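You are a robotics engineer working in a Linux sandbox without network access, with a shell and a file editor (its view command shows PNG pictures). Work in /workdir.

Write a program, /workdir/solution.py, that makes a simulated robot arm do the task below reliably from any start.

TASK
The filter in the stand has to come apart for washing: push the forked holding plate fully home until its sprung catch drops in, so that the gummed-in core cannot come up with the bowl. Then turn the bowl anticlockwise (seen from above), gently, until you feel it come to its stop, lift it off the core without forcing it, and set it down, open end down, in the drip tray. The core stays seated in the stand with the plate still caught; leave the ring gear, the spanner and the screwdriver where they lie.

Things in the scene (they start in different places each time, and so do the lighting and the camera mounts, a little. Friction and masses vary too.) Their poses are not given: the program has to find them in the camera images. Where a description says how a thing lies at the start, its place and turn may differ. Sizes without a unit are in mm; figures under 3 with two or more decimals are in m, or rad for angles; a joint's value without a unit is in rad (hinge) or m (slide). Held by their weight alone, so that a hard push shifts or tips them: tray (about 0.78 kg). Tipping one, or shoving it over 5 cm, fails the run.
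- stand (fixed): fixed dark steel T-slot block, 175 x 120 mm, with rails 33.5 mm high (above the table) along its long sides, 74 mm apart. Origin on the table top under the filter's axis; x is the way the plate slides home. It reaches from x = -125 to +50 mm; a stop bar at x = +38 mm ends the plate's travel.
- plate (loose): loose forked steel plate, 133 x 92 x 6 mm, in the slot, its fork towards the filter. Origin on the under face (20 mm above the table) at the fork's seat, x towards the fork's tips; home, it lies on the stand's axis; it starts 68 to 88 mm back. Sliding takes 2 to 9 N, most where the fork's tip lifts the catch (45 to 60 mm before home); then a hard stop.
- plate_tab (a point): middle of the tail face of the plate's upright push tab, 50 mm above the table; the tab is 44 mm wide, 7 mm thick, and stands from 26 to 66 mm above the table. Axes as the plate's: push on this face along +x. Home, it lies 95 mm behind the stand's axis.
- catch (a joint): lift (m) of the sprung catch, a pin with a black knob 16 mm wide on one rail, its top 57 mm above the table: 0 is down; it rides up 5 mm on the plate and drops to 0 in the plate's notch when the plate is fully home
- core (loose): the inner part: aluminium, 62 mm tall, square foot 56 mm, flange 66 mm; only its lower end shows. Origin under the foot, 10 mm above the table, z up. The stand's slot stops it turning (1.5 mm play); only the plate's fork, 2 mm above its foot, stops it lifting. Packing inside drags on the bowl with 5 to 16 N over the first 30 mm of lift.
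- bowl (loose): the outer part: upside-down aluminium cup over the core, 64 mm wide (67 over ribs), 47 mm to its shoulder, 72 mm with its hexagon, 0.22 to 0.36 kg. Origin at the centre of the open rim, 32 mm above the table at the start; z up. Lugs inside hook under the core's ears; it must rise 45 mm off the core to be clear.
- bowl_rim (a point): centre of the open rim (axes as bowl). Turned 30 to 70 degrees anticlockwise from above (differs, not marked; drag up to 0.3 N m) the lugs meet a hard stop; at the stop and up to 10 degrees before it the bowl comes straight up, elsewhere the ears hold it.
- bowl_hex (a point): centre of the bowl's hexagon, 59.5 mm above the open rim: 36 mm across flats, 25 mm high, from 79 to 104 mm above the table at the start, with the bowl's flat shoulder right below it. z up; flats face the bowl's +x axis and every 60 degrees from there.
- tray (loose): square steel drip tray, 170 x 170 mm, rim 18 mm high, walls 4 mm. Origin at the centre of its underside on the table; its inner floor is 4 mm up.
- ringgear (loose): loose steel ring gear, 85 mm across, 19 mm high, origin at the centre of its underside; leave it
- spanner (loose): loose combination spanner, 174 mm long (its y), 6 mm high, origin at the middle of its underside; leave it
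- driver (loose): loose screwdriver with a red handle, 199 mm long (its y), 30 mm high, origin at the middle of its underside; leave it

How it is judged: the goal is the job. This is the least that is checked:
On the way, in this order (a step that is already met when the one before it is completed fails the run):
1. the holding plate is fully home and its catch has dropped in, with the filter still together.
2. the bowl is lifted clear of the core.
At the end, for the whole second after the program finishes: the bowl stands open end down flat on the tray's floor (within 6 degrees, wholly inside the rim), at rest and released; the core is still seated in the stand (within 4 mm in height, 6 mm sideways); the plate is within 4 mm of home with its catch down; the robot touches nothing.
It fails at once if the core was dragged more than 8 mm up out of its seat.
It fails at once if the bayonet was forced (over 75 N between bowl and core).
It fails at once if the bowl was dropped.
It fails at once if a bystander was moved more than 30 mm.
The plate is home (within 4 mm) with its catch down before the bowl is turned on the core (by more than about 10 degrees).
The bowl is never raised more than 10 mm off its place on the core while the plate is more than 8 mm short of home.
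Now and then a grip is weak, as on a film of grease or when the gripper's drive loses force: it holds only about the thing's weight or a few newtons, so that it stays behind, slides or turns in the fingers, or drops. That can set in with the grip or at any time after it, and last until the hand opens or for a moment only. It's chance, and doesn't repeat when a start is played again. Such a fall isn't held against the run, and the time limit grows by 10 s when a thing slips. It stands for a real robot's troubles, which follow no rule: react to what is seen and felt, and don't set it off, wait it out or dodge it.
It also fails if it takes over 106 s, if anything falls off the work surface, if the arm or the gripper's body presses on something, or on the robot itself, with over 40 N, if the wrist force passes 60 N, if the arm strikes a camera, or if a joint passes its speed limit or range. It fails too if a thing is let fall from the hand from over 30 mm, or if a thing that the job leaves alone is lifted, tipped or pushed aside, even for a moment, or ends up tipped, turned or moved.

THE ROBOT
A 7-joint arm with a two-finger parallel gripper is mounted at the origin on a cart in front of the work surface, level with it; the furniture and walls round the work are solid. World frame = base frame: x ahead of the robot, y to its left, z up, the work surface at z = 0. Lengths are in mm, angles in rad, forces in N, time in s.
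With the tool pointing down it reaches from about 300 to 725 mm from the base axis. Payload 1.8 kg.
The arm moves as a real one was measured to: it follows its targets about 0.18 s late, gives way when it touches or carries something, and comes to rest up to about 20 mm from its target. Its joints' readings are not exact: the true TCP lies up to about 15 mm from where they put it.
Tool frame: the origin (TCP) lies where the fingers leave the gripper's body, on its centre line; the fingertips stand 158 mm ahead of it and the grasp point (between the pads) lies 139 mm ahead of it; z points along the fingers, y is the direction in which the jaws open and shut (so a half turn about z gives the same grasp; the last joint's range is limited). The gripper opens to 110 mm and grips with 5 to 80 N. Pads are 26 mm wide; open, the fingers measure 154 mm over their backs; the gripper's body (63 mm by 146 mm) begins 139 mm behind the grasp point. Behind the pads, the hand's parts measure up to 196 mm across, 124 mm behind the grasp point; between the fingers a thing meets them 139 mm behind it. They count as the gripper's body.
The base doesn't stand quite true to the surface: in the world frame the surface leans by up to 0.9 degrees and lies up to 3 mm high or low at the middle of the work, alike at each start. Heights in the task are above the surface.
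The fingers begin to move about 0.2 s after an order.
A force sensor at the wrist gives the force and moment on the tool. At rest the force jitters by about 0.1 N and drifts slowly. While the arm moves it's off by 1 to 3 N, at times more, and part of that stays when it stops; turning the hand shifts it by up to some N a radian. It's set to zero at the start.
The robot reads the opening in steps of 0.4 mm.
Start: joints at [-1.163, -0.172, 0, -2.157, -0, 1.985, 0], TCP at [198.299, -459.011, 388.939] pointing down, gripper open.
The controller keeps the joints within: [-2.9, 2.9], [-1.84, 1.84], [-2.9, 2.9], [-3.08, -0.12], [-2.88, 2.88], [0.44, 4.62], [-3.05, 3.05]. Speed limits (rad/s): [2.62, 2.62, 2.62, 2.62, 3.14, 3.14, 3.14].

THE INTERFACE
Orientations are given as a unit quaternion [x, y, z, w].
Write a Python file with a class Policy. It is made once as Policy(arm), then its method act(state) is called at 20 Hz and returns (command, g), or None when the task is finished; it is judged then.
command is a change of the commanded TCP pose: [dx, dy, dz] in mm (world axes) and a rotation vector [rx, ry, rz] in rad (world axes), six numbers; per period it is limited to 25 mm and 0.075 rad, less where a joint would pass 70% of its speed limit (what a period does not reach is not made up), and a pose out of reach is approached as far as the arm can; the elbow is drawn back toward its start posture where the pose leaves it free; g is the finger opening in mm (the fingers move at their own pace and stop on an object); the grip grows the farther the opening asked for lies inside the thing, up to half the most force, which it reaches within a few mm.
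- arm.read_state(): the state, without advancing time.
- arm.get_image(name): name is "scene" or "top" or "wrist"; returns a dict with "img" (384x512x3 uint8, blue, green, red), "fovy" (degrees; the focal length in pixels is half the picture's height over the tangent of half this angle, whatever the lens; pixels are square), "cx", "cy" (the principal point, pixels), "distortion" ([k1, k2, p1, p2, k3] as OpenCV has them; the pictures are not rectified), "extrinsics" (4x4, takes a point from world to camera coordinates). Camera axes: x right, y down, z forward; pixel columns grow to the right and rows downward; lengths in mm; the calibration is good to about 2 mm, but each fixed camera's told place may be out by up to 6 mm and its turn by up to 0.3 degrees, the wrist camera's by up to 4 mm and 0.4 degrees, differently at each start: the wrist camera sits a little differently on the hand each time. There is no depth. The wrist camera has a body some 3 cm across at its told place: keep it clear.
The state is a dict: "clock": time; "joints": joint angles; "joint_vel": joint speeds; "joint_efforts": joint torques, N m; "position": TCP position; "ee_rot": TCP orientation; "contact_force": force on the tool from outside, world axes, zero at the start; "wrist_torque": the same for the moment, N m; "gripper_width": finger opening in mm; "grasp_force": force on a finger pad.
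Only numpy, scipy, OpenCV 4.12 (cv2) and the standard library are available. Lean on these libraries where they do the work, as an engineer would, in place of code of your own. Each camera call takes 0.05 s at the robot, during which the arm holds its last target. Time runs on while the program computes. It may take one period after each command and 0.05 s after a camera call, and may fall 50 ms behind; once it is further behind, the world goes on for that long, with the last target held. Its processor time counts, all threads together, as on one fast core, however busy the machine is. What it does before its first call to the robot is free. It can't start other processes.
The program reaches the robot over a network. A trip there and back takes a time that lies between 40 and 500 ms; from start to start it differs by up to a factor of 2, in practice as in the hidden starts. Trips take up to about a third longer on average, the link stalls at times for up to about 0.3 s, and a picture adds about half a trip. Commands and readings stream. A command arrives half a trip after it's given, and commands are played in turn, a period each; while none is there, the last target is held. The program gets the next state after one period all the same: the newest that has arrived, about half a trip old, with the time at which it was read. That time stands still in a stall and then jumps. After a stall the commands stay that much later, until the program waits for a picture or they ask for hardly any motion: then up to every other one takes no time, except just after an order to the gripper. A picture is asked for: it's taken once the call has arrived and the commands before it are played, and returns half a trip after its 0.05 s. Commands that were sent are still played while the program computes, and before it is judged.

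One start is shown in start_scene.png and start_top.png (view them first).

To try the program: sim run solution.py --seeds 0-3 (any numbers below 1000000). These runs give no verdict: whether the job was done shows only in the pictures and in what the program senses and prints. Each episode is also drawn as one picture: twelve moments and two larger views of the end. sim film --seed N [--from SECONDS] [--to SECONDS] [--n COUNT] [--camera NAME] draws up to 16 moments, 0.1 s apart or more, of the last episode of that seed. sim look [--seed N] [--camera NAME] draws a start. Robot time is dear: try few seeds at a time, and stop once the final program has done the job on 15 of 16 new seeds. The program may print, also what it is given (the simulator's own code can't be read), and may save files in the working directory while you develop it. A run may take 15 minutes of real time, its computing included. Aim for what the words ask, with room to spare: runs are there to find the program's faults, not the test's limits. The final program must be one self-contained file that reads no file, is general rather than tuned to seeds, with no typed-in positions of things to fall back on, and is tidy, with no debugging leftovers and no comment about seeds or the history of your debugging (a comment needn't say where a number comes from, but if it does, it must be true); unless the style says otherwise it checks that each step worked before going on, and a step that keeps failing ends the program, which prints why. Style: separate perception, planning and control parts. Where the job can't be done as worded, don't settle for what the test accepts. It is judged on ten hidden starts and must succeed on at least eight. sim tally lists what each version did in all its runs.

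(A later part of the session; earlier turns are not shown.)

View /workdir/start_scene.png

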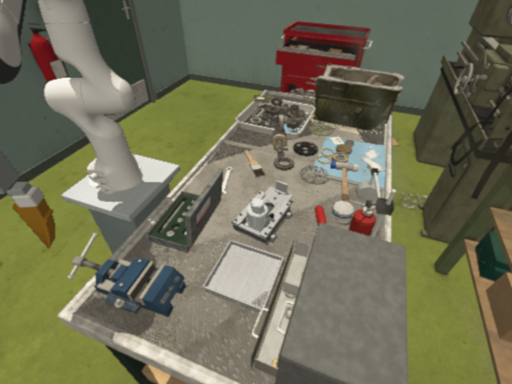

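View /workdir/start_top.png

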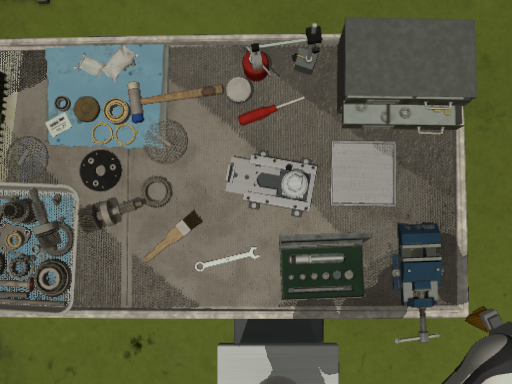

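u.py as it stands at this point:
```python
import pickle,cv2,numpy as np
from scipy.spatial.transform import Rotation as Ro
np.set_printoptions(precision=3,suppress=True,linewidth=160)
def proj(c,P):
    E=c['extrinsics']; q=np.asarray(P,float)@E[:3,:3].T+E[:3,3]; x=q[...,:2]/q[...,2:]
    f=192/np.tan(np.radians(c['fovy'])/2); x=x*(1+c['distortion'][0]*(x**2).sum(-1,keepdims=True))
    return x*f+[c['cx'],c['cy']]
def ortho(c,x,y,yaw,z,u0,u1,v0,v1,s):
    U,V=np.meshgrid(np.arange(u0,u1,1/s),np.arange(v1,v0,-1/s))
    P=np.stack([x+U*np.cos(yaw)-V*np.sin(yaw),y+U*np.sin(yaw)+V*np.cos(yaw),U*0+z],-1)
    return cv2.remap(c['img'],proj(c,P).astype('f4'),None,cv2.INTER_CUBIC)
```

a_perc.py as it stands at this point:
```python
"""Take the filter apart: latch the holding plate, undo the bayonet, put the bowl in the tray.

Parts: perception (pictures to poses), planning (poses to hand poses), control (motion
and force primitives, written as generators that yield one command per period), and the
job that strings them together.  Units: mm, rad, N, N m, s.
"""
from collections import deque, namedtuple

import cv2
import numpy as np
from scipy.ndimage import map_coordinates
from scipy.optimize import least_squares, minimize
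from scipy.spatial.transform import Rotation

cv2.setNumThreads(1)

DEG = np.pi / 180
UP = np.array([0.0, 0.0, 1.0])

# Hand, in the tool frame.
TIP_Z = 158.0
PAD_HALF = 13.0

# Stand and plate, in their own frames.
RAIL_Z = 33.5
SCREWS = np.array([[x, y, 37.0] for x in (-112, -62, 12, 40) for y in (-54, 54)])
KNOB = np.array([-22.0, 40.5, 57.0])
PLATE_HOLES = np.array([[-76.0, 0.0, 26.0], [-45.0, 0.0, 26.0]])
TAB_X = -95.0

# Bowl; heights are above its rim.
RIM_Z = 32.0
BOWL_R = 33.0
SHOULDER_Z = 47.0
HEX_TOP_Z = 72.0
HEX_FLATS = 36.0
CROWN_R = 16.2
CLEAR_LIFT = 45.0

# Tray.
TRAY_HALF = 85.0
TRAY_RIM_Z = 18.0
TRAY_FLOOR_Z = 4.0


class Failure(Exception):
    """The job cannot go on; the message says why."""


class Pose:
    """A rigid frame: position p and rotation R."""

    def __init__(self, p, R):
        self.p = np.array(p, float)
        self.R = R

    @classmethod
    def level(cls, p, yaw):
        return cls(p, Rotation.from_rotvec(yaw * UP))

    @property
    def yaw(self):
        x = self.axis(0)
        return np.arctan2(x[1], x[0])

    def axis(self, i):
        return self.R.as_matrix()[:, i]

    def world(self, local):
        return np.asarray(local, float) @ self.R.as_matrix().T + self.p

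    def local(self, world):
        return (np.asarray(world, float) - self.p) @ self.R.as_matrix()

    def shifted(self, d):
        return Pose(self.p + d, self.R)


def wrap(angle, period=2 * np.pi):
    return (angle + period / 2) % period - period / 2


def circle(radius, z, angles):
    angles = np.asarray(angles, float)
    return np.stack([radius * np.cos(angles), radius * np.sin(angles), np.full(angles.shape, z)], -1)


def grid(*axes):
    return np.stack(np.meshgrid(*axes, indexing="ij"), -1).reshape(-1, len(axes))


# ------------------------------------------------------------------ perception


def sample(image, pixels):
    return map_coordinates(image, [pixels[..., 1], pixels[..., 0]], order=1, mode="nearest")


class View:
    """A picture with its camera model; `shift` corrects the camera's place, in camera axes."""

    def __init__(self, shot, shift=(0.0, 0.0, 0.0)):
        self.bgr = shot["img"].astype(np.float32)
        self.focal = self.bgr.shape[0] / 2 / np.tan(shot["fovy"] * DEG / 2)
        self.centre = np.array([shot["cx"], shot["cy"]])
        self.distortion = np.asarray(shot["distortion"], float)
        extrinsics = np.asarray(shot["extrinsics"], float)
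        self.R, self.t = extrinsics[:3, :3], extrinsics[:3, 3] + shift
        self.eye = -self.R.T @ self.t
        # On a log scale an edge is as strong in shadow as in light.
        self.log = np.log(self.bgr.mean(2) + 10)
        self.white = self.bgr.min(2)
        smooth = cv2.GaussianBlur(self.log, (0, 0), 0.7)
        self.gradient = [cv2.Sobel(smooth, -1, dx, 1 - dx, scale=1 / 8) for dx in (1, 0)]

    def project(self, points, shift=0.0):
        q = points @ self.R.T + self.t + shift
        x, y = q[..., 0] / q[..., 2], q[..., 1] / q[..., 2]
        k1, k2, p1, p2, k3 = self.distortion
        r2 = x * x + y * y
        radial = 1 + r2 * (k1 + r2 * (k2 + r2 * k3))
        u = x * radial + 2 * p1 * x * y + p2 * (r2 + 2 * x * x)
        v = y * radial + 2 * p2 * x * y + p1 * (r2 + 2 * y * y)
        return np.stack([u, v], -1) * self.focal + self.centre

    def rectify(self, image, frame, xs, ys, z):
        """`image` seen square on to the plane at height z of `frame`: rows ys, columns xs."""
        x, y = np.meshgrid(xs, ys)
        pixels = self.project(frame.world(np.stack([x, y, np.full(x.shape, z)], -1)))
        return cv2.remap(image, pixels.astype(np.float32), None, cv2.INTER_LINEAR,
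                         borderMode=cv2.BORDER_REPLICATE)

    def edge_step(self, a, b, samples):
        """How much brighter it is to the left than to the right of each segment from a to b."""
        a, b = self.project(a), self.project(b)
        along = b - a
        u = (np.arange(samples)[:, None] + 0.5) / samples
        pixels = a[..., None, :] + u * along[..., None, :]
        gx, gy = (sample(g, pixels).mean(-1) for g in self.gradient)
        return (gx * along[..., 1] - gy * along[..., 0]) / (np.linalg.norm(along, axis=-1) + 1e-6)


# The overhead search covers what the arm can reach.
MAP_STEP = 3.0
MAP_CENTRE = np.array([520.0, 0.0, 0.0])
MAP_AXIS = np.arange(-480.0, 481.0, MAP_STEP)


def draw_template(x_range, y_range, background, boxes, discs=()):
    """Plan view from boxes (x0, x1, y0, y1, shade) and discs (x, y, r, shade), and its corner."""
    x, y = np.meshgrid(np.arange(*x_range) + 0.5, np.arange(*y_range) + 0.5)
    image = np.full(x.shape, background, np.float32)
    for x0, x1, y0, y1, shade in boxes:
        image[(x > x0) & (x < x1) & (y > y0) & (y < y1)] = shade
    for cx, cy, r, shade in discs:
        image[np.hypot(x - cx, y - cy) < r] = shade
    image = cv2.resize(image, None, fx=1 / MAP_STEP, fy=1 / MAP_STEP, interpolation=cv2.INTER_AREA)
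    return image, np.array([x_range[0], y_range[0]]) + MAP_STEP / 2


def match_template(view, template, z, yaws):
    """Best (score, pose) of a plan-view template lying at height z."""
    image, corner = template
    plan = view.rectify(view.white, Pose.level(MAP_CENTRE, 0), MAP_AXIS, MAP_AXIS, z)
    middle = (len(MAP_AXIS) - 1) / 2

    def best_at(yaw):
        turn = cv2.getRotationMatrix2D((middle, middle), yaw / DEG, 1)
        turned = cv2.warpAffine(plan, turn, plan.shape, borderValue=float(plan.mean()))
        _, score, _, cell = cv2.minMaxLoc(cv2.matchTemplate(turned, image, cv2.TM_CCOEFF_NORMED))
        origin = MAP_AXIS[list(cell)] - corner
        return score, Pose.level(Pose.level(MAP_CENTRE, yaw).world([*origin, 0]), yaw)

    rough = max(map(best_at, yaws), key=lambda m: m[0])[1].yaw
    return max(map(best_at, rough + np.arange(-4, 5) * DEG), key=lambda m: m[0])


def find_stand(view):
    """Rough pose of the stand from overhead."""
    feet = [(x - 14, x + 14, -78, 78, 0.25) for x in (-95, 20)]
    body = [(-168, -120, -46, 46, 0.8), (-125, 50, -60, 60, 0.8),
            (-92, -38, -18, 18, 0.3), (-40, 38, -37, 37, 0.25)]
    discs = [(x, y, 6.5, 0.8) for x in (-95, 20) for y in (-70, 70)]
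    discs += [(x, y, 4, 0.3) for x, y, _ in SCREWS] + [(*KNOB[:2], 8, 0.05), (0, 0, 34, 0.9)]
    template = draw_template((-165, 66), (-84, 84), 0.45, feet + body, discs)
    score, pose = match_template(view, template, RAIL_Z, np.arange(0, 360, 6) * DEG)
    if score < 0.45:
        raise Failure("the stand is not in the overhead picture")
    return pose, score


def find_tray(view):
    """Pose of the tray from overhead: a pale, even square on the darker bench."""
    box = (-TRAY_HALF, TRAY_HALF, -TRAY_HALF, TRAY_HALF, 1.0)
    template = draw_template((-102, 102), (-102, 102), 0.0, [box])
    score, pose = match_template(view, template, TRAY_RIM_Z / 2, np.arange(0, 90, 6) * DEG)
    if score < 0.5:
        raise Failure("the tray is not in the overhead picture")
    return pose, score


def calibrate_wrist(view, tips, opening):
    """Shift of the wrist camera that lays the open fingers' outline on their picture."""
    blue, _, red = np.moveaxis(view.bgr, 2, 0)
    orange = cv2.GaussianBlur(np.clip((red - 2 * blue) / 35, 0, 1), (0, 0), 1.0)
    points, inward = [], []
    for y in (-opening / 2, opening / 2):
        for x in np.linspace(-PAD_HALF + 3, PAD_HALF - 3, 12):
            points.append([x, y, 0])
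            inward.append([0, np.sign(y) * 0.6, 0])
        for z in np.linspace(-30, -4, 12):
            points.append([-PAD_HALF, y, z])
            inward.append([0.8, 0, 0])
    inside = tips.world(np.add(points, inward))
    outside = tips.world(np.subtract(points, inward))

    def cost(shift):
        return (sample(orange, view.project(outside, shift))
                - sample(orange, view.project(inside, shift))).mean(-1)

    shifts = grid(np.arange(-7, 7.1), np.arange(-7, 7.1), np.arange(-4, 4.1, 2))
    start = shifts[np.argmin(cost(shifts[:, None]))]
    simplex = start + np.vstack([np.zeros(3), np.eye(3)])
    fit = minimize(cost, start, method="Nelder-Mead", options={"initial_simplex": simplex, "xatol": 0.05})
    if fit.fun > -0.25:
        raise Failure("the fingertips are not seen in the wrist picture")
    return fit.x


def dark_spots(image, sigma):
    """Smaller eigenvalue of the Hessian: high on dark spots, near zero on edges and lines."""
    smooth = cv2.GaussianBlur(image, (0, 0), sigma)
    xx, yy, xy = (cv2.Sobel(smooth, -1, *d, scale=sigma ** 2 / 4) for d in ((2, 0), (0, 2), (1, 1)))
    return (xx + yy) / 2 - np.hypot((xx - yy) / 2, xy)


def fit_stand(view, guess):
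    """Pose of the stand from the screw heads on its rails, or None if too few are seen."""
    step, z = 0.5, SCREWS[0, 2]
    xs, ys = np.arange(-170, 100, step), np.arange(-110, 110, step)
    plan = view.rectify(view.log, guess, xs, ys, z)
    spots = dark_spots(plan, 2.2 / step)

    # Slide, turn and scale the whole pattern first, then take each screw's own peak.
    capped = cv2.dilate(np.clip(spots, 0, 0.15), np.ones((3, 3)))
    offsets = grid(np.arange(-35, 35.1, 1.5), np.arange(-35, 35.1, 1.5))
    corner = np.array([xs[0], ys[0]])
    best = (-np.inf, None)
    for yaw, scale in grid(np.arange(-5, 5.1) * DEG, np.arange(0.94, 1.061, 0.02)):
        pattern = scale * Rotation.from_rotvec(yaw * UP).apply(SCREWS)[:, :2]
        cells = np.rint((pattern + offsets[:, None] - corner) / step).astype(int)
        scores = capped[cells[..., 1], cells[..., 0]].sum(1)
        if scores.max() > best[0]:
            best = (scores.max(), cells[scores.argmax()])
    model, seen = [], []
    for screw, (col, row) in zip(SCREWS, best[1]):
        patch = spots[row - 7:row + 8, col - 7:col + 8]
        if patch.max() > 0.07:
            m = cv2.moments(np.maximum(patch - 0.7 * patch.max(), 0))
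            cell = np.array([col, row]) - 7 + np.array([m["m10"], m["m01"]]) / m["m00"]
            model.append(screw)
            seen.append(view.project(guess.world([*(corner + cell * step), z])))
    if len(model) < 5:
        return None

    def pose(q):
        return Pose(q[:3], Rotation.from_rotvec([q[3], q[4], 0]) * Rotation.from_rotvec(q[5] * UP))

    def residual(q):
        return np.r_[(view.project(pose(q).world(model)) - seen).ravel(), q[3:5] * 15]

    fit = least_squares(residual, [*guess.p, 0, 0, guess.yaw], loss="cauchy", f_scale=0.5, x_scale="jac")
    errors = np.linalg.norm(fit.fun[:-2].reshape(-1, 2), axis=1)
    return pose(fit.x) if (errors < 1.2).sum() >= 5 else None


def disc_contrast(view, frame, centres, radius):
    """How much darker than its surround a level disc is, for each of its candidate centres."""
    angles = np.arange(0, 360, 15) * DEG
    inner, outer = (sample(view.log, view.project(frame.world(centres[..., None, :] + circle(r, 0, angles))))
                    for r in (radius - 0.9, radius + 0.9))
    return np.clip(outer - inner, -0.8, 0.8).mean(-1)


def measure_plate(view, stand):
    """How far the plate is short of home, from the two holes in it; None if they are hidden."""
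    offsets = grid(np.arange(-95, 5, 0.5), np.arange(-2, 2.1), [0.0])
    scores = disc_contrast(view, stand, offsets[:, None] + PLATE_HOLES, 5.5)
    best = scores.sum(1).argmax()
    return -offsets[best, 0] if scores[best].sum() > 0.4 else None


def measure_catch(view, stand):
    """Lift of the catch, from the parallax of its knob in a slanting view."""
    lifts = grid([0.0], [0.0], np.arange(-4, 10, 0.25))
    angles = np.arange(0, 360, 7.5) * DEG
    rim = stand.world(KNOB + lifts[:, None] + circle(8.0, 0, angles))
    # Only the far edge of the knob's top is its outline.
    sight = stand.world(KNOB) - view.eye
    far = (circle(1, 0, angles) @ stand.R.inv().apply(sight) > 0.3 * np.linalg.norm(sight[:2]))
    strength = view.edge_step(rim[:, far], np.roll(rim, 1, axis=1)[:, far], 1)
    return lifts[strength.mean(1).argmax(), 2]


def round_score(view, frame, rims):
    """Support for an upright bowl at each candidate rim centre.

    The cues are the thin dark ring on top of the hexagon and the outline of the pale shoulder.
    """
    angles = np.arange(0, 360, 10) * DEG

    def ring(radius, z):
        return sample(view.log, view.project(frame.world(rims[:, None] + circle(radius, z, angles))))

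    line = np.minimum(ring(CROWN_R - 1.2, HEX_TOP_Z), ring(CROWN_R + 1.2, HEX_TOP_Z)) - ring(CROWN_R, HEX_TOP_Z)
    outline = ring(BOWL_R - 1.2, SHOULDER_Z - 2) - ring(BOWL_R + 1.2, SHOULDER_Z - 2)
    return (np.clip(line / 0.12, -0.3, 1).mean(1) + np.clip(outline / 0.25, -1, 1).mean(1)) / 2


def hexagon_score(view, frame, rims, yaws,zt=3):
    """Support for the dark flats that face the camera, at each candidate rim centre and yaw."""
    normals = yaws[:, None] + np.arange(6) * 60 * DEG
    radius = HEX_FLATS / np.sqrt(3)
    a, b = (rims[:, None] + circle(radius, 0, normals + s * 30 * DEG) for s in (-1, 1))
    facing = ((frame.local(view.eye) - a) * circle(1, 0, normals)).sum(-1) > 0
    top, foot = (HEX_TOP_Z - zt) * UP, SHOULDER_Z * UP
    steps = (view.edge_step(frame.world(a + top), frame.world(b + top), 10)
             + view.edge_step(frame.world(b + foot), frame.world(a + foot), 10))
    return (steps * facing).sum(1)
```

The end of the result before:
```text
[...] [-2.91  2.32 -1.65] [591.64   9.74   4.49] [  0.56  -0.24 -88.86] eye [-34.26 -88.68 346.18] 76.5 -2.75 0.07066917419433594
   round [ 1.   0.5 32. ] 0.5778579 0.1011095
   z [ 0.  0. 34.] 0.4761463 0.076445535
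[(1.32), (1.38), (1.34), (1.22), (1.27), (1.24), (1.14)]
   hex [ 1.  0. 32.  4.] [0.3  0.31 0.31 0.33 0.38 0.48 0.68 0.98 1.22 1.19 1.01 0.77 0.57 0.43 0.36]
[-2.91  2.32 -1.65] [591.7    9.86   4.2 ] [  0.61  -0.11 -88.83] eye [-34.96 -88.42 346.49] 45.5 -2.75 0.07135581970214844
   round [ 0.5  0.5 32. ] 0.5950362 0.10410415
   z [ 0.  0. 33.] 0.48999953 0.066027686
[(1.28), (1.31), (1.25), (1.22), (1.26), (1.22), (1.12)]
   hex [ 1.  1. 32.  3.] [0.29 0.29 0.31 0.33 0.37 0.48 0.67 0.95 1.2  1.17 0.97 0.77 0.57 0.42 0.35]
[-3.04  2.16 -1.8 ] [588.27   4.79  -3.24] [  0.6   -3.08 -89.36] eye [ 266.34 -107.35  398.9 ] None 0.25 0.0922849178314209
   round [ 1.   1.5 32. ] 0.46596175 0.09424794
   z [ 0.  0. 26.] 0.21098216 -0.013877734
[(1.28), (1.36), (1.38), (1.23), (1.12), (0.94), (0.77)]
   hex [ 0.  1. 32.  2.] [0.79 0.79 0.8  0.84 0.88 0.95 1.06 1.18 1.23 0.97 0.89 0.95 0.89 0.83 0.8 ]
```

```bash
cd /workdir; python3 - <<'E'
s=open('a_perc.py').read()
s=s.replace("yaws,zt=3)","yaws)").replace("HEX_TOP_Z - zt","HEX_TOP_Z - 2")
s=s.replace("""    best = scores.sum(1).argmax()
    return -offsets[best, 0] if scores[best].sum() > 0.4 else None""","""    scores = scores.min(1)
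    return -offsets[scores.argmax(), 0] if scores.max() > 0.15 else None""")
s=s.replace("    return pose, score\n","    return pose\n")
s+='''

def refine_bowl(view, frame, rims, reach=(1.5, 1.5, 0.0)):
    """Best (rim centre, score) among the candidates, polished within `reach`."""
    best = rims[round_score(view, frame, rims).argmax()]
    rims = best + grid(*(np.arange(-r, r + 0.1, 0.5) for r in reach))
    scores = round_score(view, frame, rims)
    return rims[scores.argmax()], scores.max()


def bowl_pose(view, frame, rim):
    """Pose of the bowl whose rim centre is `rim` in `frame`; its x axis faces a flat."""
    q = grid(np.arange(-1, 1.1, 0.5), np.arange(-1, 1.1, 0.5), [0.0], np.arange(-30, 30) * DEG)
    yaw = q[hexagon_score(view, frame, rim + q[:, :3], q[:, 3]).argmax(), 3]
    return Pose(frame.world(rim), frame.R * Rotation.from_rotvec(yaw * UP))


def find_bowl_on_core(view, stand):
    """Pose of the bowl if it is on the core, seated or partly lifted; else None."""
    play = np.arange(-2, 2.1)
    rim, score = refine_bowl(view, stand, grid(play, play, RIM_Z + np.arange(-1, CLEAR_LIFT)))
    print('on core',rim,score)
    return bowl_pose(view, stand, rim) if score > 0.25 else None


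def measure_slide(view, tips, held):
    """How far the bowl has slid out of the fingers since its rim was at `held` (tool frame)."""
    frame = Pose(tips.world(held), tips.R * FLIP)
    rim, score = refine_bowl(view, frame, grid(np.arange(-3, 3.1), np.arange(-1, 1.1), np.arange(-22, 4.0)))
    print('slide',rim,score)
    return -rim[2] if score > 0.15 else None
'''
s=s.replace("UP = np.array([0.0, 0.0, 1.0])\n","UP = np.array([0.0, 0.0, 1.0])\nFLIP = Rotation.from_rotvec([np.pi, 0, 0])  # between a z-up frame and a tool pointing down\n")
open('a_perc.py','w').write(s)
E
cat > b_ctl.py <<'E'


# -------------------------------------------------------------------- planning
# Hand poses are those of the point between the fingertips, with the tool's axes.

CAMERA_AT_TIPS = np.array([73.0, 15.0, -221.0])
TRAVEL_Z = 135.0
PUSH_Z = 40.0
GRIP_Z = SHOULDER_Z + 3.0


def hand_pose(frame, point, turn=0.0):
    """Tool pointing down at `point` of `frame`, its x axis turned from the frame's by `turn`."""
    return Pose(frame.world(point), frame.R * Rotation.from_rotvec(turn * UP) * FLIP)


def turn_near(frame, turn, period, wanted_yaw):
    """Of the turns `turn + k * period` from the frame, the one closest to a world yaw."""
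    return wanted_yaw - frame.yaw + wrap(frame.yaw + turn - wanted_yaw, period)


def plan_look(frame, eye, turn):
    """Hand pose that puts the wrist camera at `eye` of `frame`."""
    hand = hand_pose(frame, eye, turn)
    return Pose(hand.world(-CAMERA_AT_TIPS), hand.R)


def plan_stand_look(stand):
    """The stand lies across the picture, clear of the fingers; knob and flats are seen aslant."""
    turn = turn_near(stand, 90 * DEG, np.pi, 0.0)
    return plan_look(stand, [-105.0, 12.0 * np.sin(turn), 345.0], turn)


def plan_push(stand, shortfall):
    """Hand pose whose fingers' flank lies on the tab when the plate is `shortfall` from home."""
    return hand_pose(stand, [TAB_X - PAD_HALF - shortfall, 0, PUSH_Z], turn_near(stand, 0.0, np.pi, 0.0))


def plan_grip(bowl):
    """Pads on two flats, with the last joint left room to turn anticlockwise."""
    return hand_pose(bowl, [0, 0, GRIP_Z], turn_near(bowl, 30 * DEG, 60 * DEG, -25 * DEG))


def at_height(pose, z):
    return Pose([*pose.p[:2], z], pose.R)


# --------------------------------------------------------------------- control

PERIOD = 0.05
OPEN = 110.0


class Arm:
    """Motion primitives on top of the stream of states and commands."""

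    def __init__(self, robot):
        self.robot = robot
        self.state = None
        self.target = None
        self.opening = OPEN
        self.delay = 0.5
        self.stale = 0
        self.recent = deque(maxlen=4)
        self.tare = np.zeros(6)

    def update(self, state):
        fresh = self.state is None or state["clock"] > self.state["clock"]
        self.stale = 0 if fresh else self.stale + 1
        self.state = state
        R = Rotation.from_quat(state["ee_rot"])
        self.tips = Pose(state["position"] + R.apply(TIP_Z * UP), R)
        if self.target is None:
            self.target = self.tips
        if fresh:
            self.recent.append((self.tips, np.r_[state["contact_force"], state["wrist_torque"]]))

    @property
    def clock(self):
        return self.state["clock"]

    @property
    def width(self):
        return self.state["gripper_width"]

    @property
    def force(self):
        return np.mean([w[:3] for _, w in list(self.recent)[-2:]], 0) - self.tare[:3]

    @property
    def twist(self):
        """Moment about the vertical that resists an anticlockwise turn."""
        return self.tare[5] - np.mean([w[5] for _, w in list(self.recent)[-2:]])

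    def zero_sensor(self):
        self.tare = np.mean([w for _, w in self.recent], 0)

    def error_to(self, goal):
        return goal.p - self.tips.p, (goal.R * self.tips.R.inv()).as_rotvec()

    def step(self, shift=(0, 0, 0), turn=(0, 0, 0)):
        """Command that shifts the target and turns it about the fingertips."""
        old = self.target
        self.target = Pose(old.p + shift, Rotation.from_rotvec(turn) * old.R)
        return np.r_[self.target.world(-TIP_Z * UP) - old.world(-TIP_Z * UP), turn]

    def wait(self, seconds, watch=None):
        for _ in range(int(round(seconds / PERIOD))):
            if watch:
                watch()
            yield self.step()

    def rest(self, watch=None):
        """Wait until the commands have been played and the hand stands still."""
        yield from self.wait(self.delay, watch)
        for _ in range(30):
            shift, turn = self.error_to(self.recent[0][0])
            if not self.stale and np.linalg.norm(shift) < 0.4 and np.linalg.norm(turn) < 0.003:
                return
            yield from self.wait(PERIOD, watch)

    def glide(self, shift, turn=(0, 0, 0), speed=220.0, watch=None):
        """Smooth relative move; `speed` is the mean speed of a long one."""
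        shift, turn = np.asarray(shift, float), np.asarray(turn, float)
        length, angle = np.linalg.norm(shift), np.linalg.norm(turn)
        seconds = max(length / speed, angle / 0.85, np.sqrt(length / 150), np.sqrt(angle / 0.8), 0.1)
        progress = (1 - np.cos(np.linspace(0, np.pi, int(seconds / PERIOD) + 2))) / 2
        for part in np.diff(progress):
            if watch:
                watch()
            yield self.step(part * shift, part * turn)

    def move(self, goal, speed=220.0, watch=None):
        turn = (goal.R * self.target.R.inv()).as_rotvec()
        yield from self.glide(goal.p - self.target.p, turn, speed, watch)

    def settle(self, goal, tolerance, watch=None):
        """The arm stops short of its target: nudge the target until the hand is at `goal`."""
        yield from self.rest(watch)
        for _ in range(4):
            shift, turn = self.error_to(goal)
            if np.linalg.norm(shift) < tolerance and np.linalg.norm(turn) < 0.012 * tolerance:
                return
            yield from self.glide(0.9 * shift, 0.9 * turn, watch=watch)
            yield from self.rest(watch)

    def slide(self, line, direction, speed, done, timeout, watch=None, give=False):
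        """Advance along `direction` until done(); returns False if `timeout` runs out first.

        Sideways the hand is steered onto the line through the pose `line`, or, with `give`,
        yields to the forces on it.  speed() is asked each period.
        """
        for _ in range(int(timeout / PERIOD)):
            if watch:
                watch()
            if done():
                return True
            if self.stale > 1:
                yield self.step()
                continue
            shift, turn = self.error_to(line)
            sideways = self.give_way() if give else shift * self.gain
            sideways = sideways - direction * (sideways @ direction)
            yield self.step((direction * speed() + sideways) * PERIOD, turn * self.gain * PERIOD)
        return False

    @property
    def gain(self):
        """Rate at which a pose error can be steered out through the delay, per second."""
        return 0.45 / self.delay

    def give_way(self):
        """Level velocity that relieves a sideways load."""
        load = self.force * [1, 1, 0]
        size = np.linalg.norm(load)
        return load / (size + 1e-9) * np.clip(size - 3.0, 0, 15) * 0.3 * self.gain

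    def set_fingers(self, opening):
        """Order an opening and wait for the fingers to stop."""
        self.opening = opening
        yield from self.wait(self.delay + 0.1)
        widths = deque(maxlen=4)
        for _ in range(60):
            if not self.stale:
                widths.append(self.width)
            if len(widths) == 4 and np.ptp(widths) < 0.5:
                return
            yield self.step()

    def shoot(self, camera):
        shot = self.robot.get_image(camera)
        self.update(self.robot.read_state())
        return shot
E
cat > c_job.py <<'E'


# ------------------------------------------------------------------------- job

class Slip(Exception):
    pass

class Job:
    def __init__(self, arm):
        self.arm = arm
        self.shift = None

    def say(self, *a):
        print('%.1f' % self.arm.clock, *a)

    def guard(self):
        if np.linalg.norm(self.arm.force) > 25: raise Failure('bump')

    def inspect(self):
        arm = self.arm
        arm.opening = OPEN
        yield from arm.move(plan_stand_look(self.stand))
        yield from arm.rest()
        shot = arm.shoot("wrist")
        if self.shift is None:
            self.shift = calibrate_wrist(View(shot), arm.tips, arm.width)
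        view = View(shot, self.shift)
        self.stand = fit_stand(view, self.stand)
        self.short = measure_plate(view, self.stand)
        self.bowl = find_bowl_on_core(view, self.stand)
        self.say(self.shift, self.stand.p, self.stand.R.as_euler('xyz', degrees=True), self.short, measure_catch(view, self.stand), self.bowl and self.bowl.yaw / DEG)

    def run(self):
        arm = self.arm
        t = arm.clock
        shot = arm.shoot("top")
        self.say('trip', arm.clock - t)
        view = View(shot)
        self.stand = top = find_stand(view)
        tray = find_tray(view)
        yield from self.inspect()
        self.tray = tray.shifted(self.stand.p - top.p)
        # push
        start = plan_push(self.stand, self.short + 12)
        home = plan_push(self.stand, 0)
        arm.opening = 6
        yield from arm.move(start.shifted(45 * UP))
        yield from arm.settle(start.shifted(45 * UP), 3)
        arm.zero_sensor()
        self.say('down')
        yield from arm.slide(start, -UP, lambda: 35, lambda: arm.tips.p[2] - start.p[2] < 35 * 0.4, 4, self.guard)
        yield from arm.rest()
        x = self.stand.axis(0)
        left = lambda: (home.p - arm.tips.p) @ x
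        self.say('push', arm.error_to(start))
        yield from arm.slide(start, x, lambda: 25, lambda: left() < 35, 15)
        yield from arm.rest(); arm.shoot('wrist')
        yield from arm.slide(start, x, lambda: 25 if left() > 18 else 8, lambda: -arm.force @ x > 18, 15)
        yield from arm.rest()
        self.say('pushed', left(), arm.force)
        yield from arm.glide(-x * (max(0, (arm.target.p - arm.tips.p) @ x) + 10))
        yield from arm.glide(UP * 80)
        yield from self.inspect()
        grip = plan_grip(self.bowl)
        arm.opening = 62
        yield from arm.move(grip.shifted(35 * UP))
        yield from arm.settle(grip.shifted(35 * UP), 2)
        arm.shoot('wrist')
        arm.zero_sensor()
        yield from arm.glide(-35 * UP, speed=35, watch=self.guard)
        yield from arm.settle(grip, 1.5, self.guard)
        self.say('at grip', arm.error_to(grip), arm.force)
        arm.zero_sensor()
        yield from arm.set_fingers(25)
        self.say('gripped', arm.width, arm.state['grasp_force'], arm.force, arm.twist)
        held = np.array([0, 0, GRIP_Z])
        measure_slide(View(arm.shoot('wrist'), self.shift), arm.tips, held)
        y0 = arm.tips.yaw
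        z = self.stand.axis(2)
        while arm.twist < 0.5 and wrap(arm.tips.yaw - y0) < 85 * DEG:
            yield arm.step(arm.give_way() * PERIOD, z * 5 * DEG * PERIOD)
        yield from arm.rest()
        self.say('stop', wrap(arm.tips.yaw - y0) / DEG, arm.twist, arm.width, wrap(arm.target.yaw - arm.tips.yaw) / DEG)
        yield from arm.glide([0, 0, 0], -z * (wrap(arm.target.yaw - arm.tips.yaw) + 5 * DEG))
        yield from arm.rest()
        self.say('back', wrap(arm.tips.yaw - y0) / DEG, arm.twist, arm.force)
        line = arm.tips
        up = lambda: (arm.tips.p - line.p) @ z
        yield from arm.slide(line, z, lambda: 10 if up() < 8 else 20, lambda: up() > 52 or arm.force[2] < -30, 12, give=True)
        yield from arm.rest()
        self.say('lifted', up(), arm.force, arm.width)
        if up() < 50: return
        measure_slide(View(arm.shoot('wrist'), self.shift), arm.tips, held)
        place = Pose(self.tray.p + UP * (GRIP_Z + TRAY_FLOOR_Z), arm.tips.R)
        yield from arm.glide((place.p - arm.tips.p) * [1, 1, 0], speed=150, watch=self.guard)
        yield from arm.move(place.shifted(25 * UP))
        yield from arm.rest()
        arm.zero_sensor()
        yield from arm.slide(place, -UP, lambda: 12, lambda: arm.force[2] > 5, 6)
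        yield from arm.rest()
        self.say('down', arm.error_to(place), arm.force)
        yield from arm.set_fingers(62)
        yield from arm.glide(60 * UP)
        arm.opening = OPEN
        yield from arm.move(plan_look(self.tray, [0, 0, 345], -self.tray.yaw).shifted([30, 70, 0]))
        yield from arm.rest()
        arm.shoot('wrist')


class Policy:
    def __init__(self, arm):
        self.arm = Arm(arm)
        self.steps = Job(self.arm).run()

    def act(self, state):
        self.arm.update(state)
        try:
            return next(self.steps), self.arm.opening
        except StopIteration:
            return None
        except Failure as failure:
            print(f"stopped: {failure}")
            return None
E
cat > z_dev.py <<'E'

import pickle, time as _t, traceback
np.set_printoptions(precision=2, suppress=True, linewidth=200)
_P = Policy
class _Rob:
    def __init__(s, r): s.r = r; s.ims = []
    def read_state(s): return s.r.read_state()
    def get_image(s, n):
        c = s.r.get_image(n); s.ims.append((n, c, s.r.read_state())); return c
class Policy(_P):
    def __init__(s, arm):
        s.rob = _Rob(arm); super().__init__(s.rob); s.log = []
    def act(s, st):
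        try: r = super().act(st)
        except Exception: print(traceback.format_exc()); r = None
        s.log.append((st, s.arm.target.p, s.arm.target.R.as_quat(), s.arm.opening, s.arm.tare))
        if r is None:
            n = 'd/r%d.pk' % (int(s.rob.ims[0][1]['cx'] * 1e3 + s.rob.ims[0][1]['extrinsics'][0, 3] * 1e3) % 100000)
            pickle.dump((s.log, s.rob.ims), open(n, 'wb')); print(n)
        return r
E
cat > mk.sh <<'E'
cat a_perc.py b_ctl.py c_job.py > solution.py; cat solution.py $1 z_dev.py > dev.py
E
cat > pl.py <<'E'
import sys
from u import *
l,ims=pickle.load(open(sys.argv[1],'rb'));a,b=float(sys.argv[2]),float(sys.argv[3]);k=int(sys.argv[4]) if len(sys.argv)>4 else 4
np.set_printoptions(precision=1,floatmode='fixed',sign=' ')
for st,p,q,g,tare in l[::k]:
  if a<=st['clock']<=b:
    R=Ro.from_quat(st['ee_rot']);t=st['position']+R.apply([0,0,158]);x=R.apply([1,0,0])
    print('%.2f'%st['clock'],t,'yaw %.1f'%np.degrees(np.arctan2(x[1],x[0])),'cmd-',p-t,np.degrees((Ro.from_quat(q)*R.inv()).as_rotvec()),'F',st['contact_force']-tare[:3],'M %.2f %.2f %.2f'%tuple(st['wrist_torque']-tare[3:]),'w %.1f g %.0f'%(st['gripper_width'],st['grasp_force']))
E
cat > sh.py <<'E'
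import sys
from u import *
im=[c['img'] for f in sys.argv[1:] for n,c,s in pickle.load(open(f,'rb'))[1]]
im+=[im[0]*0]*(-len(im)%4)
cv2.imwrite('m.png',np.vstack([np.hstack(im[i:i+4]) for i in range(0,len(im),4)]))
E
sh mk.sh; sim run dev.py --seeds 1
```

```text
seed 1: ran (5.9 s, 0.33 s of it while the program computed)
  peaks (forces smoothed over 0.04 s; joint_speed as a share of its limit): {'wrist_N': 43.76, 'joint_speed': 0.21}
  printed:
    0.2 trip 0.175
    Traceback (most recent call last):
      File "/workdir/dev.py", line 691, in act
        try: r = super().act(st)
                 ~~~~~~~~~~~^^^^
      File "/workdir/dev.py", line 672, in act
        return next(self.steps), self.arm.opening
               ~~~~^^^^^^^^^^^^
      File "/workdir/dev.py", line 595, in run
        yield from self.inspect()
      File "/workdir/dev.py", line 583, in inspect
        self.short = measure_plate(view, self.stand)
                     ~~~~~~~~~~~~~^^^^^^^^^^^^^^^^^^
      File "/workdir/dev.py", line 289, in measure_plate
        scores = disc_contrast(view, stand, offsets[:, None] + PLATE_HOLES, 5.5)
      File "/workdir/dev.py", line 281, in disc_contrast
        inner, outer = (sample(view.log, view.project(frame.world(centres[..., None, :] + circle(r, 0, angles))))
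        ^^^^^^^^^^^^
      File "/workdir/dev.py", line 281, in <genexpr>
        inner, outer = (sample(view.log, view.project(frame.world(centres[..., None, :] + circle(r, 0, angles))))
                                                      ^^^^^^^^^^^
    AttributeError: 'NoneType' object has no attribute 'world'
    
    d/r89879.pk
seed 1 drawn, picture: /workdir/pics/film_3_1.png
1 run
```

```bash
cd /workdir; python3 pl.py d/r89879.pk 0 6
```

View /workdir/pics/film_3_1.png

```text
0.00 [ 198.0 -458.3  226.0] yaw -66.6 cmd- [ 0.2  0.4 -0.1] [-0.0 -0.0  0.0] F [ 0.0  0.0  0.0] M 0.01 -0.01 0.00 w 110.4 g 0
0.55 [ 198.0 -458.3  226.0] yaw -66.6 cmd- [ 4.9  9.3 -1.6] [-0.0 -0.0  1.1] F [-0.0  0.0  0.1] M 0.00 -0.01 0.01 w 110.4 g 0
0.77 [ 198.2 -458.3  226.0] yaw -66.6 cmd- [15.6 29.7 -5.1] [-0.0 -0.0  3.4] F [-0.2  0.1 -0.1] M -0.02 0.03 0.01 w 110.4 g 0
0.99 [ 204.1 -452.2  223.1] yaw -65.7 cmd- [26.1 54.8 -7.5] [-0.3 -0.3  6.0] F [-0.2 -0.7  0.4] M -0.10 0.02 -0.02 w 110.0 g 0
1.18 [ 215.6 -433.7  217.8] yaw -63.5 cmd- [36.1 77.0 -9.1] [-0.8 -0.9  8.5] F [-0.9 -0.7 -1.3] M -0.12 0.00 0.02 w 110.0 g 0
1.38 [ 233.5 -401.7  213.1] yaw -59.9 cmd- [ 43.9  93.5 -12.6] [-1.0 -1.4 10.4] F [ 1.0  0.5  0.4] M -0.08 -0.02 0.02 w 110.0 g 0
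1.57 [ 257.2 -359.0  207.5] yaw -55.3 cmd- [ 49.0 105.4 -16.2] [-1.0 -1.5 12.1] F [ 0.4  1.5 -1.2] M -0.04 -0.08 0.01 w 110.0 g 0
1.79 [ 285.5 -305.1  199.4] yaw -49.3 cmd- [ 51.5 109.8 -18.1] [-0.9 -1.5 12.7] F [-0.7  1.6  0.6] M -0.05 -0.05 0.03 w 110.0 g 0
1.99 [ 314.8 -248.1  190.4] yaw -42.5 cmd- [ 53.9 112.5 -19.2] [-0.8 -1.4 12.8] F [ 0.8  1.3 -0.2] M -0.02 -0.07 0.02 w 110.0 g 0
2.17 [ 342.1 -192.7  181.6] yaw -35.6 cmd- [ 57.6 116.1 -20.5] [-0.7 -1.2 12.6] F [ 3.1  3.3 -0.6] M 0.02 -0.05 0.04 w 110.0 g 0
2.39 [ 372.8 -128.2  172.2] yaw -28.2 cmd- [ 56.4 107.3 -20.4] [-0.1 -0.9 11.6] F [ 2.3  3.0  0.9] M 0.06 -0.06 0.05 w 110.0 g 0
2.58 [396.7 -75.3 164.0] yaw -22.0 cmd- [ 59.1 104.7 -20.8] [ 0.6 -0.3 11.1] F [ 0.8  3.1  1.2] M -0.19 0.53 0.13 w 110.0 g 1
2.78 [418.4 -23.3 153.1] yaw -15.9 cmd- [ 60.0  95.5 -17.2] [ 0.8 -0.0  9.9] F [ 1.3  3.2  1.8] M 0.06 0.01 0.05 w 110.0 g 0
2.98 [ 433.1   21.4  142.3] yaw -11.4 cmd- [ 63.1  84.4 -12.0] [ 1.3 -1.2  9.2] F [-13.2  -3.0   4.3] M -2.30 4.61 -0.78 w 110.0 g 7
3.18 [ 430.1   30.4  134.4] yaw -8.8 cmd- [78.4 98.6 -8.1] [ 4.3 -3.6  9.1] F [-21.5 -13.5  10.2] M -5.85 7.29 -1.41 w 110.4 g 16
3.39 [ 427.3   33.7  131.9] yaw -6.7 cmd- [ 87.5 107.2  -7.7] [ 7.1 -5.8  8.1] F [-27.6 -21.2  13.6] M -8.51 9.23 -1.98 w 110.4 g 22
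3.58 [ 424.6   39.1  130.4] yaw -5.1 cmd- [ 90.9 103.4  -6.4] [ 8.9 -7.8  6.4] F [-26.8 -25.2  12.0] M -9.95 8.77 -1.74 w 110.4 g 35
3.78 [ 422.0   38.4  130.1] yaw -4.2 cmd- [ 93.5 104.0  -6.1] [  9.8 -10.0   5.3] F [-25.2 -26.5  10.3] M -10.10 8.33 -1.43 w 110.4 g 34
3.98 [ 421.1   38.3  130.3] yaw -4.1 cmd- [ 94.4 104.1  -6.3] [  9.8 -11.1   5.1] F [-25.4 -27.2  11.1] M -10.21 8.31 -1.22 w 110.4 g 35
```

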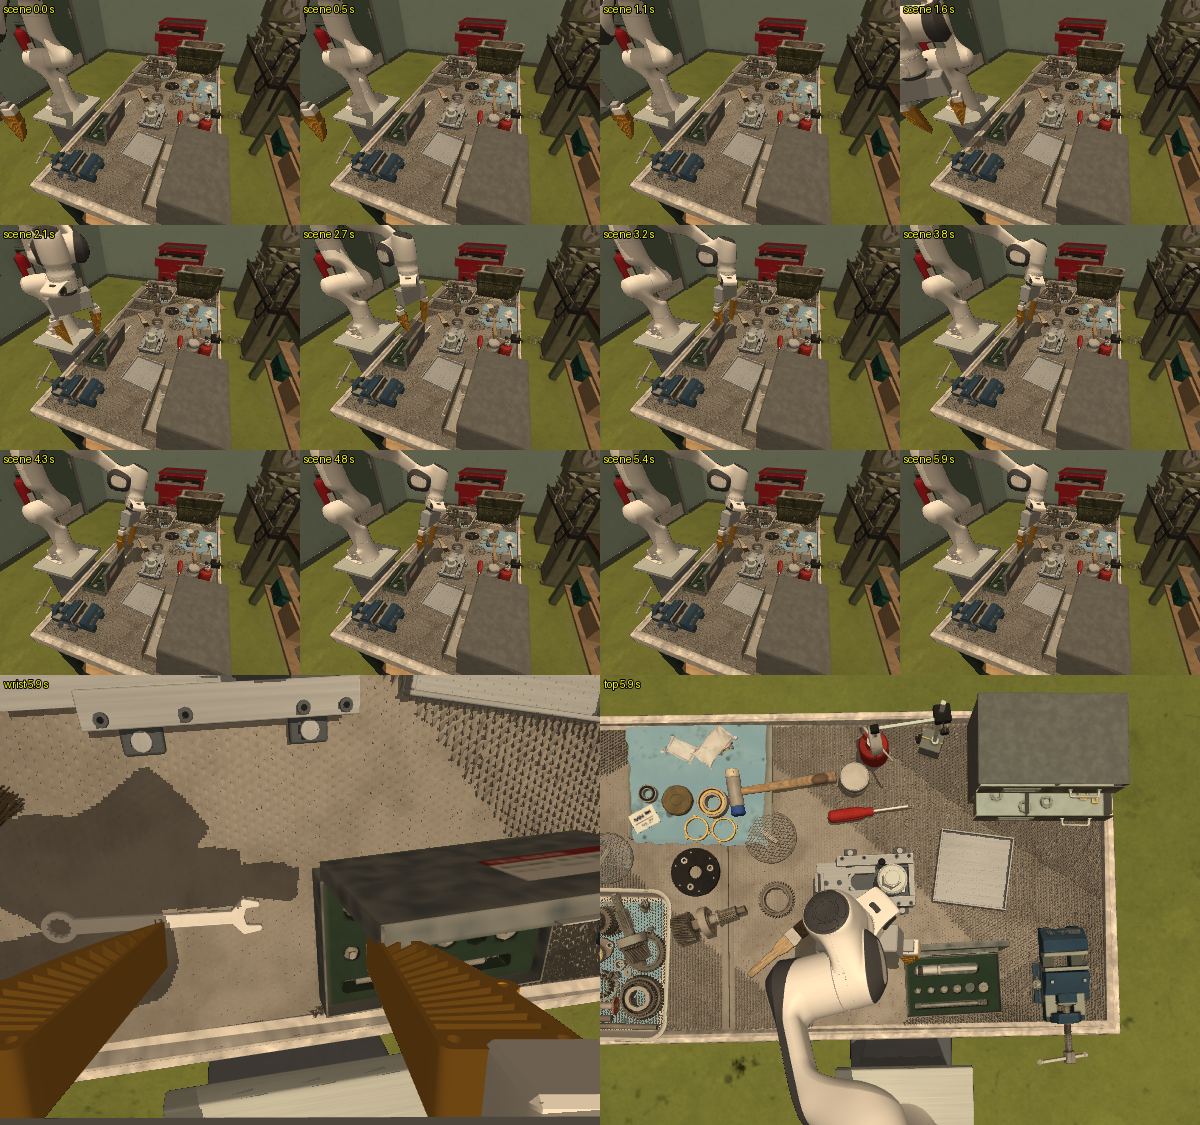

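```bash
cd /workdir; for s in $(seq 10 45); do sim look --seed $s --camera top; done | tail -1; cat > t3.py <<'E'
from a_perc import *
import pickle
np.set_printoptions(precision=0,suppress=True,linewidth=160)
l,ims=pickle.load(open('d/p1.pk','rb'))
top=ims[0][1];o=[];R=[]
for i in range(9,45):
    c=dict(top,img=cv2.imread(f'pics/look_{i}.png'));v=View(c);s=find_stand(v);tr=find_tray(v);R.append([*s.p[:2],s.yaw/DEG,*tr.p[:2],*s.local(tr.p)[:2]])
    im=c['img'].copy()
    cv2.polylines(im,[np.int32(v.project(s.world([[-125,-60,33],[50,-60,33],[50,60,33],[-125,60,33]])).round()),np.int32(v.project(tr.world(circle(120,9,np.arange(45,360,90)*DEG))).round())],True,(0,0,255))
    o.append(im[90:270,150:470])
R=np.array(R);print(R.min(0),R.max(0))
cv2.imwrite('m.png',np.vstack([np.hstack(o[i:i+6]) for i in range(0,36,6)]))
s=ims[1][1]
cv2.imwrite('m2.png',np.hstack([cv2.resize(top['img'][200:330,260:460],None,fx=4,fy=4),cv2.resize(s['img'][140:270,100:300],None,fx=4,fy=4)]))
E
python3 t3.py
```

View /workdir/m.png

View /workdir/m2.png

```text
picture: /workdir/pics/look_44.png
[ 483. -109. -104.  503. -363.  153. -122.] [ 637.   77.  -70.  620. -143.  333.  142.]
```

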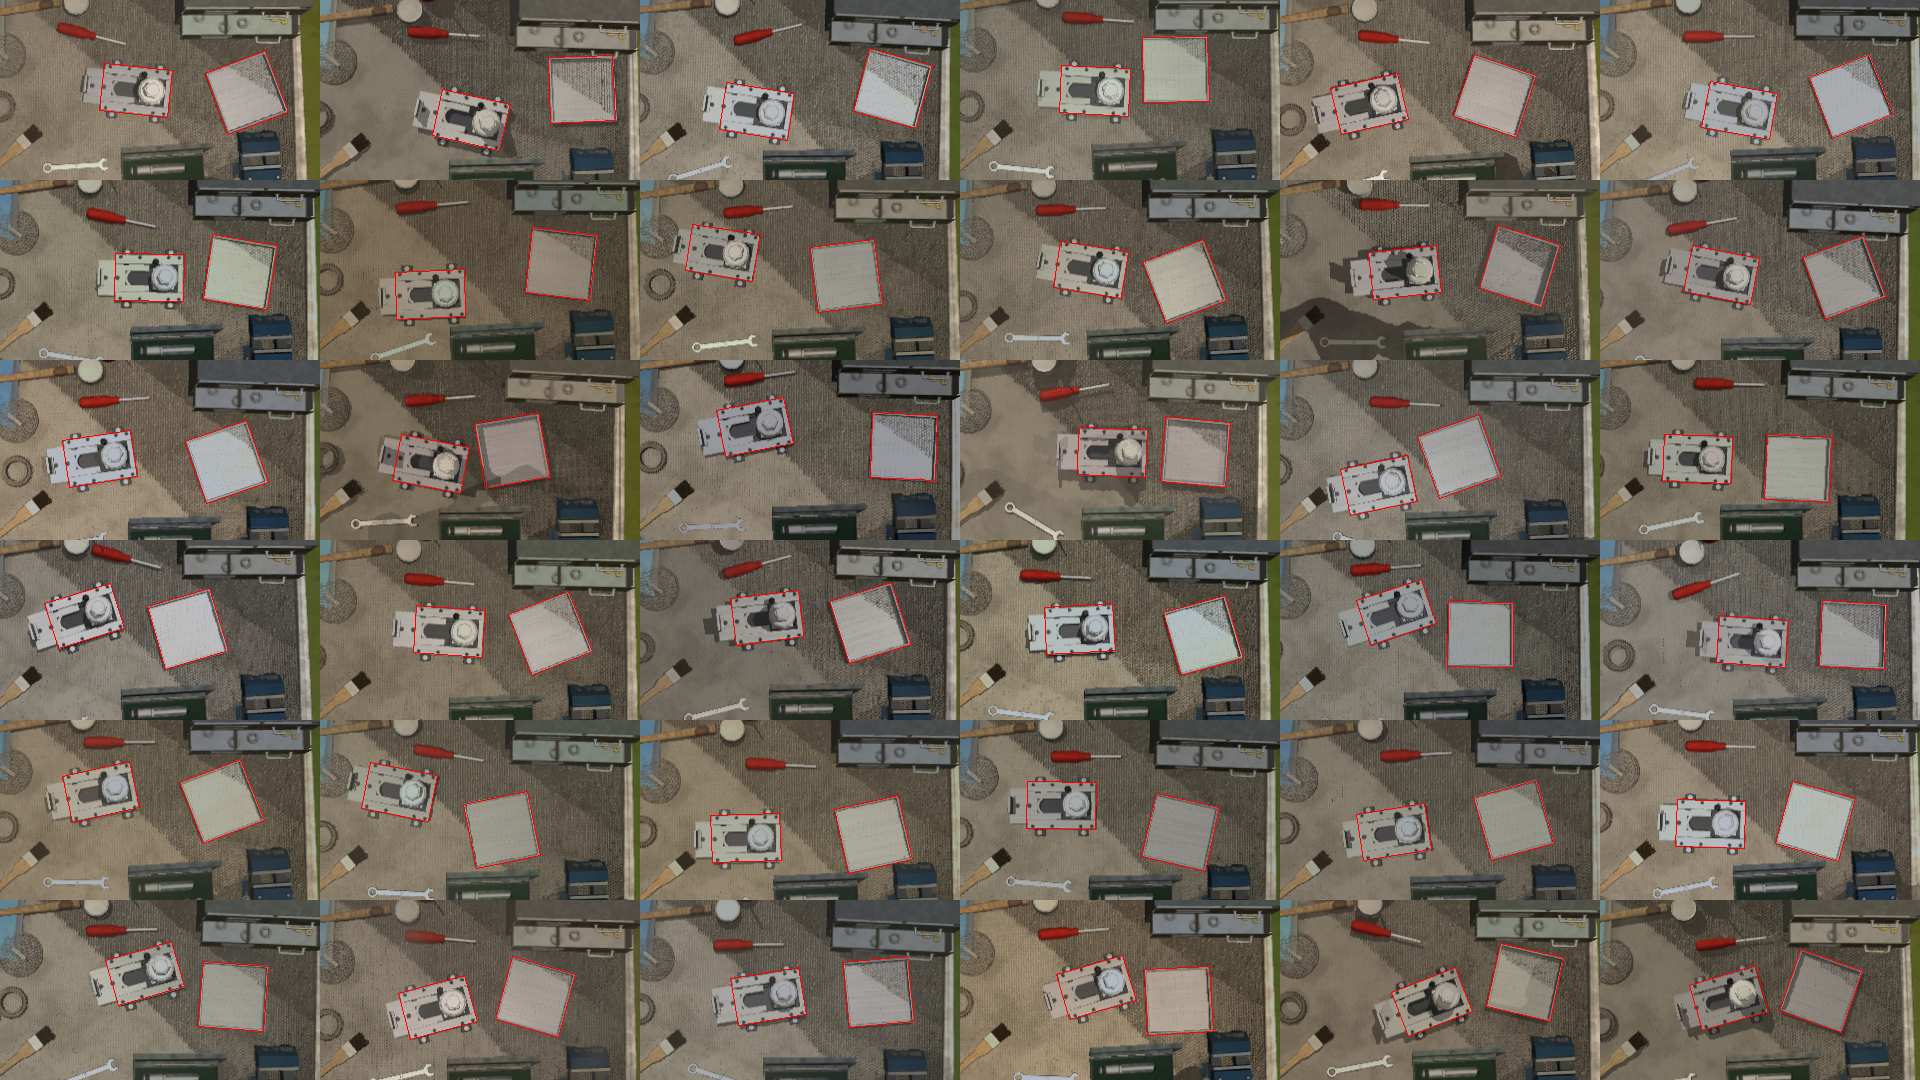

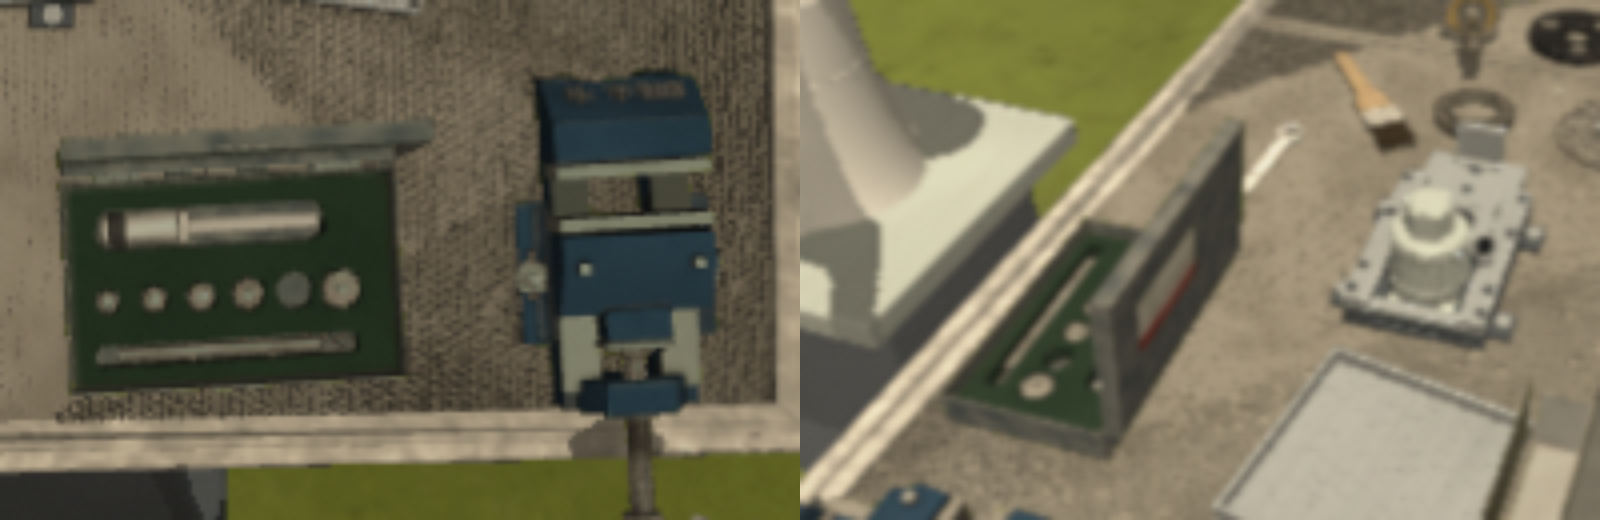

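```bash
cd /workdir; python3 - <<'E'
s=open('b_ctl.py').read()
s=s.replace("[-105.0, 12.0 * np.sin(turn), 345.0]","[-130.0, 0.0, 421.0]")
s=s.replace("TRAVEL_Z = 135.0","TRAVEL_Z = 200.0")
s=s.replace('''    def settle(''','''    def travel(self, goal, height, watch=None):
        """Up to `height`, across, and down to `goal`, with the corners rounded."""
        start = self.target
        top = max(height, goal.p[2])
        legs = [((top - start.p[2]) * UP, np.zeros(3)),
                ((goal.p - start.p) * [1, 1, 0], (goal.R * start.R.inv()).as_rotvec()),
                ((goal.p[2] - top) * UP, np.zeros(3))]
        if start.p[2] > top:
            legs = [(legs[0][0] + legs[1][0], legs[1][1]), legs[2]]
        steps = np.zeros((0, 6))
        for shift, turn in legs:
            leg = smooth_steps(shift, turn, 220.0)
            overlap = min(len(steps), len(leg)) // 4
            steps = np.vstack([steps, np.zeros((len(leg) - overlap, 6))])
            steps[-len(leg):] += leg
        yield from self.play(steps, watch)

    def settle(''')
a=s.index("        shift, turn = np.asarray(shift, float)");b=s.index("    def move(")
s=s[:a]+'''        yield from self.play(smooth_steps(shift, turn, speed), watch)

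    def play(self, steps, watch):
        for step in steps:
            if watch:
                watch()
            yield self.step(step[:3], step[3:])

'''+s[b:]
s=s.replace('''class Arm:''','''def smooth_steps(shift, turn, speed):
    """A move split into one step per period, starting and ending gently."""
    length, angle = np.linalg.norm(shift), np.linalg.norm(turn)
    seconds = max(length / speed, angle / 0.85, np.sqrt(length / 150), np.sqrt(angle / 0.8))
    progress = (1 - np.cos(np.linspace(0, np.pi, int(seconds / PERIOD) + 2))) / 2
    return np.outer(np.diff(progress), np.r_[shift, turn])


class Arm:''')
open('b_ctl.py','w').write(s)
s=open('c_job.py').read()
s=s.replace("""        arm.opening = OPEN
        yield from arm.move(plan_stand_look(self.stand))
""","""        arm.opening = OPEN
        yield from arm.travel(plan_stand_look(self.stand), TRAVEL_Z, self.guard)
""").replace("arm.move(start.shifted(45 * UP))","arm.travel(start.shifted(45 * UP), TRAVEL_Z)").replace("arm.move(grip.shifted(35 * UP))","arm.travel(grip.shifted(35 * UP), TRAVEL_Z)")
s=s.replace("        yield from arm.glide(UP * 80)\n","").replace("        yield from arm.glide(60 * UP)\n        arm.opening = OPEN\n","")
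s=s.replace("arm.move(plan_look(self.tray, [0, 0, 345], -self.tray.yaw).shifted([30, 70, 0]))","arm.travel(plan_look(self.tray, [0, 0, 421], -self.tray.yaw).shifted([20, 70, 0]), TRAVEL_Z)")
s=s.replace("25 if left() > 18 else 8","25")
open('c_job.py','w').write(s)
E
sh mk.sh; sim run dev.py --seeds 1
```

```text
seed 1: ran (47.9 s, 0.45 s of it while the program computed)
  peaks (forces smoothed over 0.04 s; joint_speed as a share of its limit): {'wrist_N': 31.96, 'joint_speed': 0.44}
  printed:
    0.2 trip 0.175
    on core [ 2.  0. 31.] 0.599573
    4.6 [-2.84  1.9  -0.93] [591.21   7.83   4.8 ] [  0.29  -0.59 -88.96] 76.5 -1.75 -85.96068746045921
    10.5 down
    12.5 push (array([ 3.01,  0.81, -0.38]), array([0.  , 0.  , 0.01]))
    19.8 pushed 0.4972665300449822 [-1.49 20.24 -0.45]
    on core [ 2.  0. 31.] 0.5741344
    24.1 [-2.84  1.9  -0.93] [591.39   8.08   4.89] [  0.38  -0.46 -88.9 ] -0.0 -1.75 -85.90345265256168
    34.0 at grip (array([-1.42, -1.2 ,  0.14]), array([-0.  ,  0.01,  0.  ])) [-0.45 -0.2   0.29]
    34.7 gripped 33.642 39.83203426121101 [-0.83 -0.07  0.8 ] -0.00011341140401596728
    slide [-3.5  0.5  1. ] 0.28436536
    37.3 stop 7.4351523555220576 0.29993448322256555 33.642 1.6631511705875135
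    38.3 back 3.654169298234453 -0.028823066859674895 [ 0.47  0.27 -0.06]
    46.4 lifted 6.3999118428059 [  2.12   1.23 -32.15] 33.642
    d/r89879.pk
seed 1 drawn, picture: /workdir/pics/film_4_1.png
1 run
```

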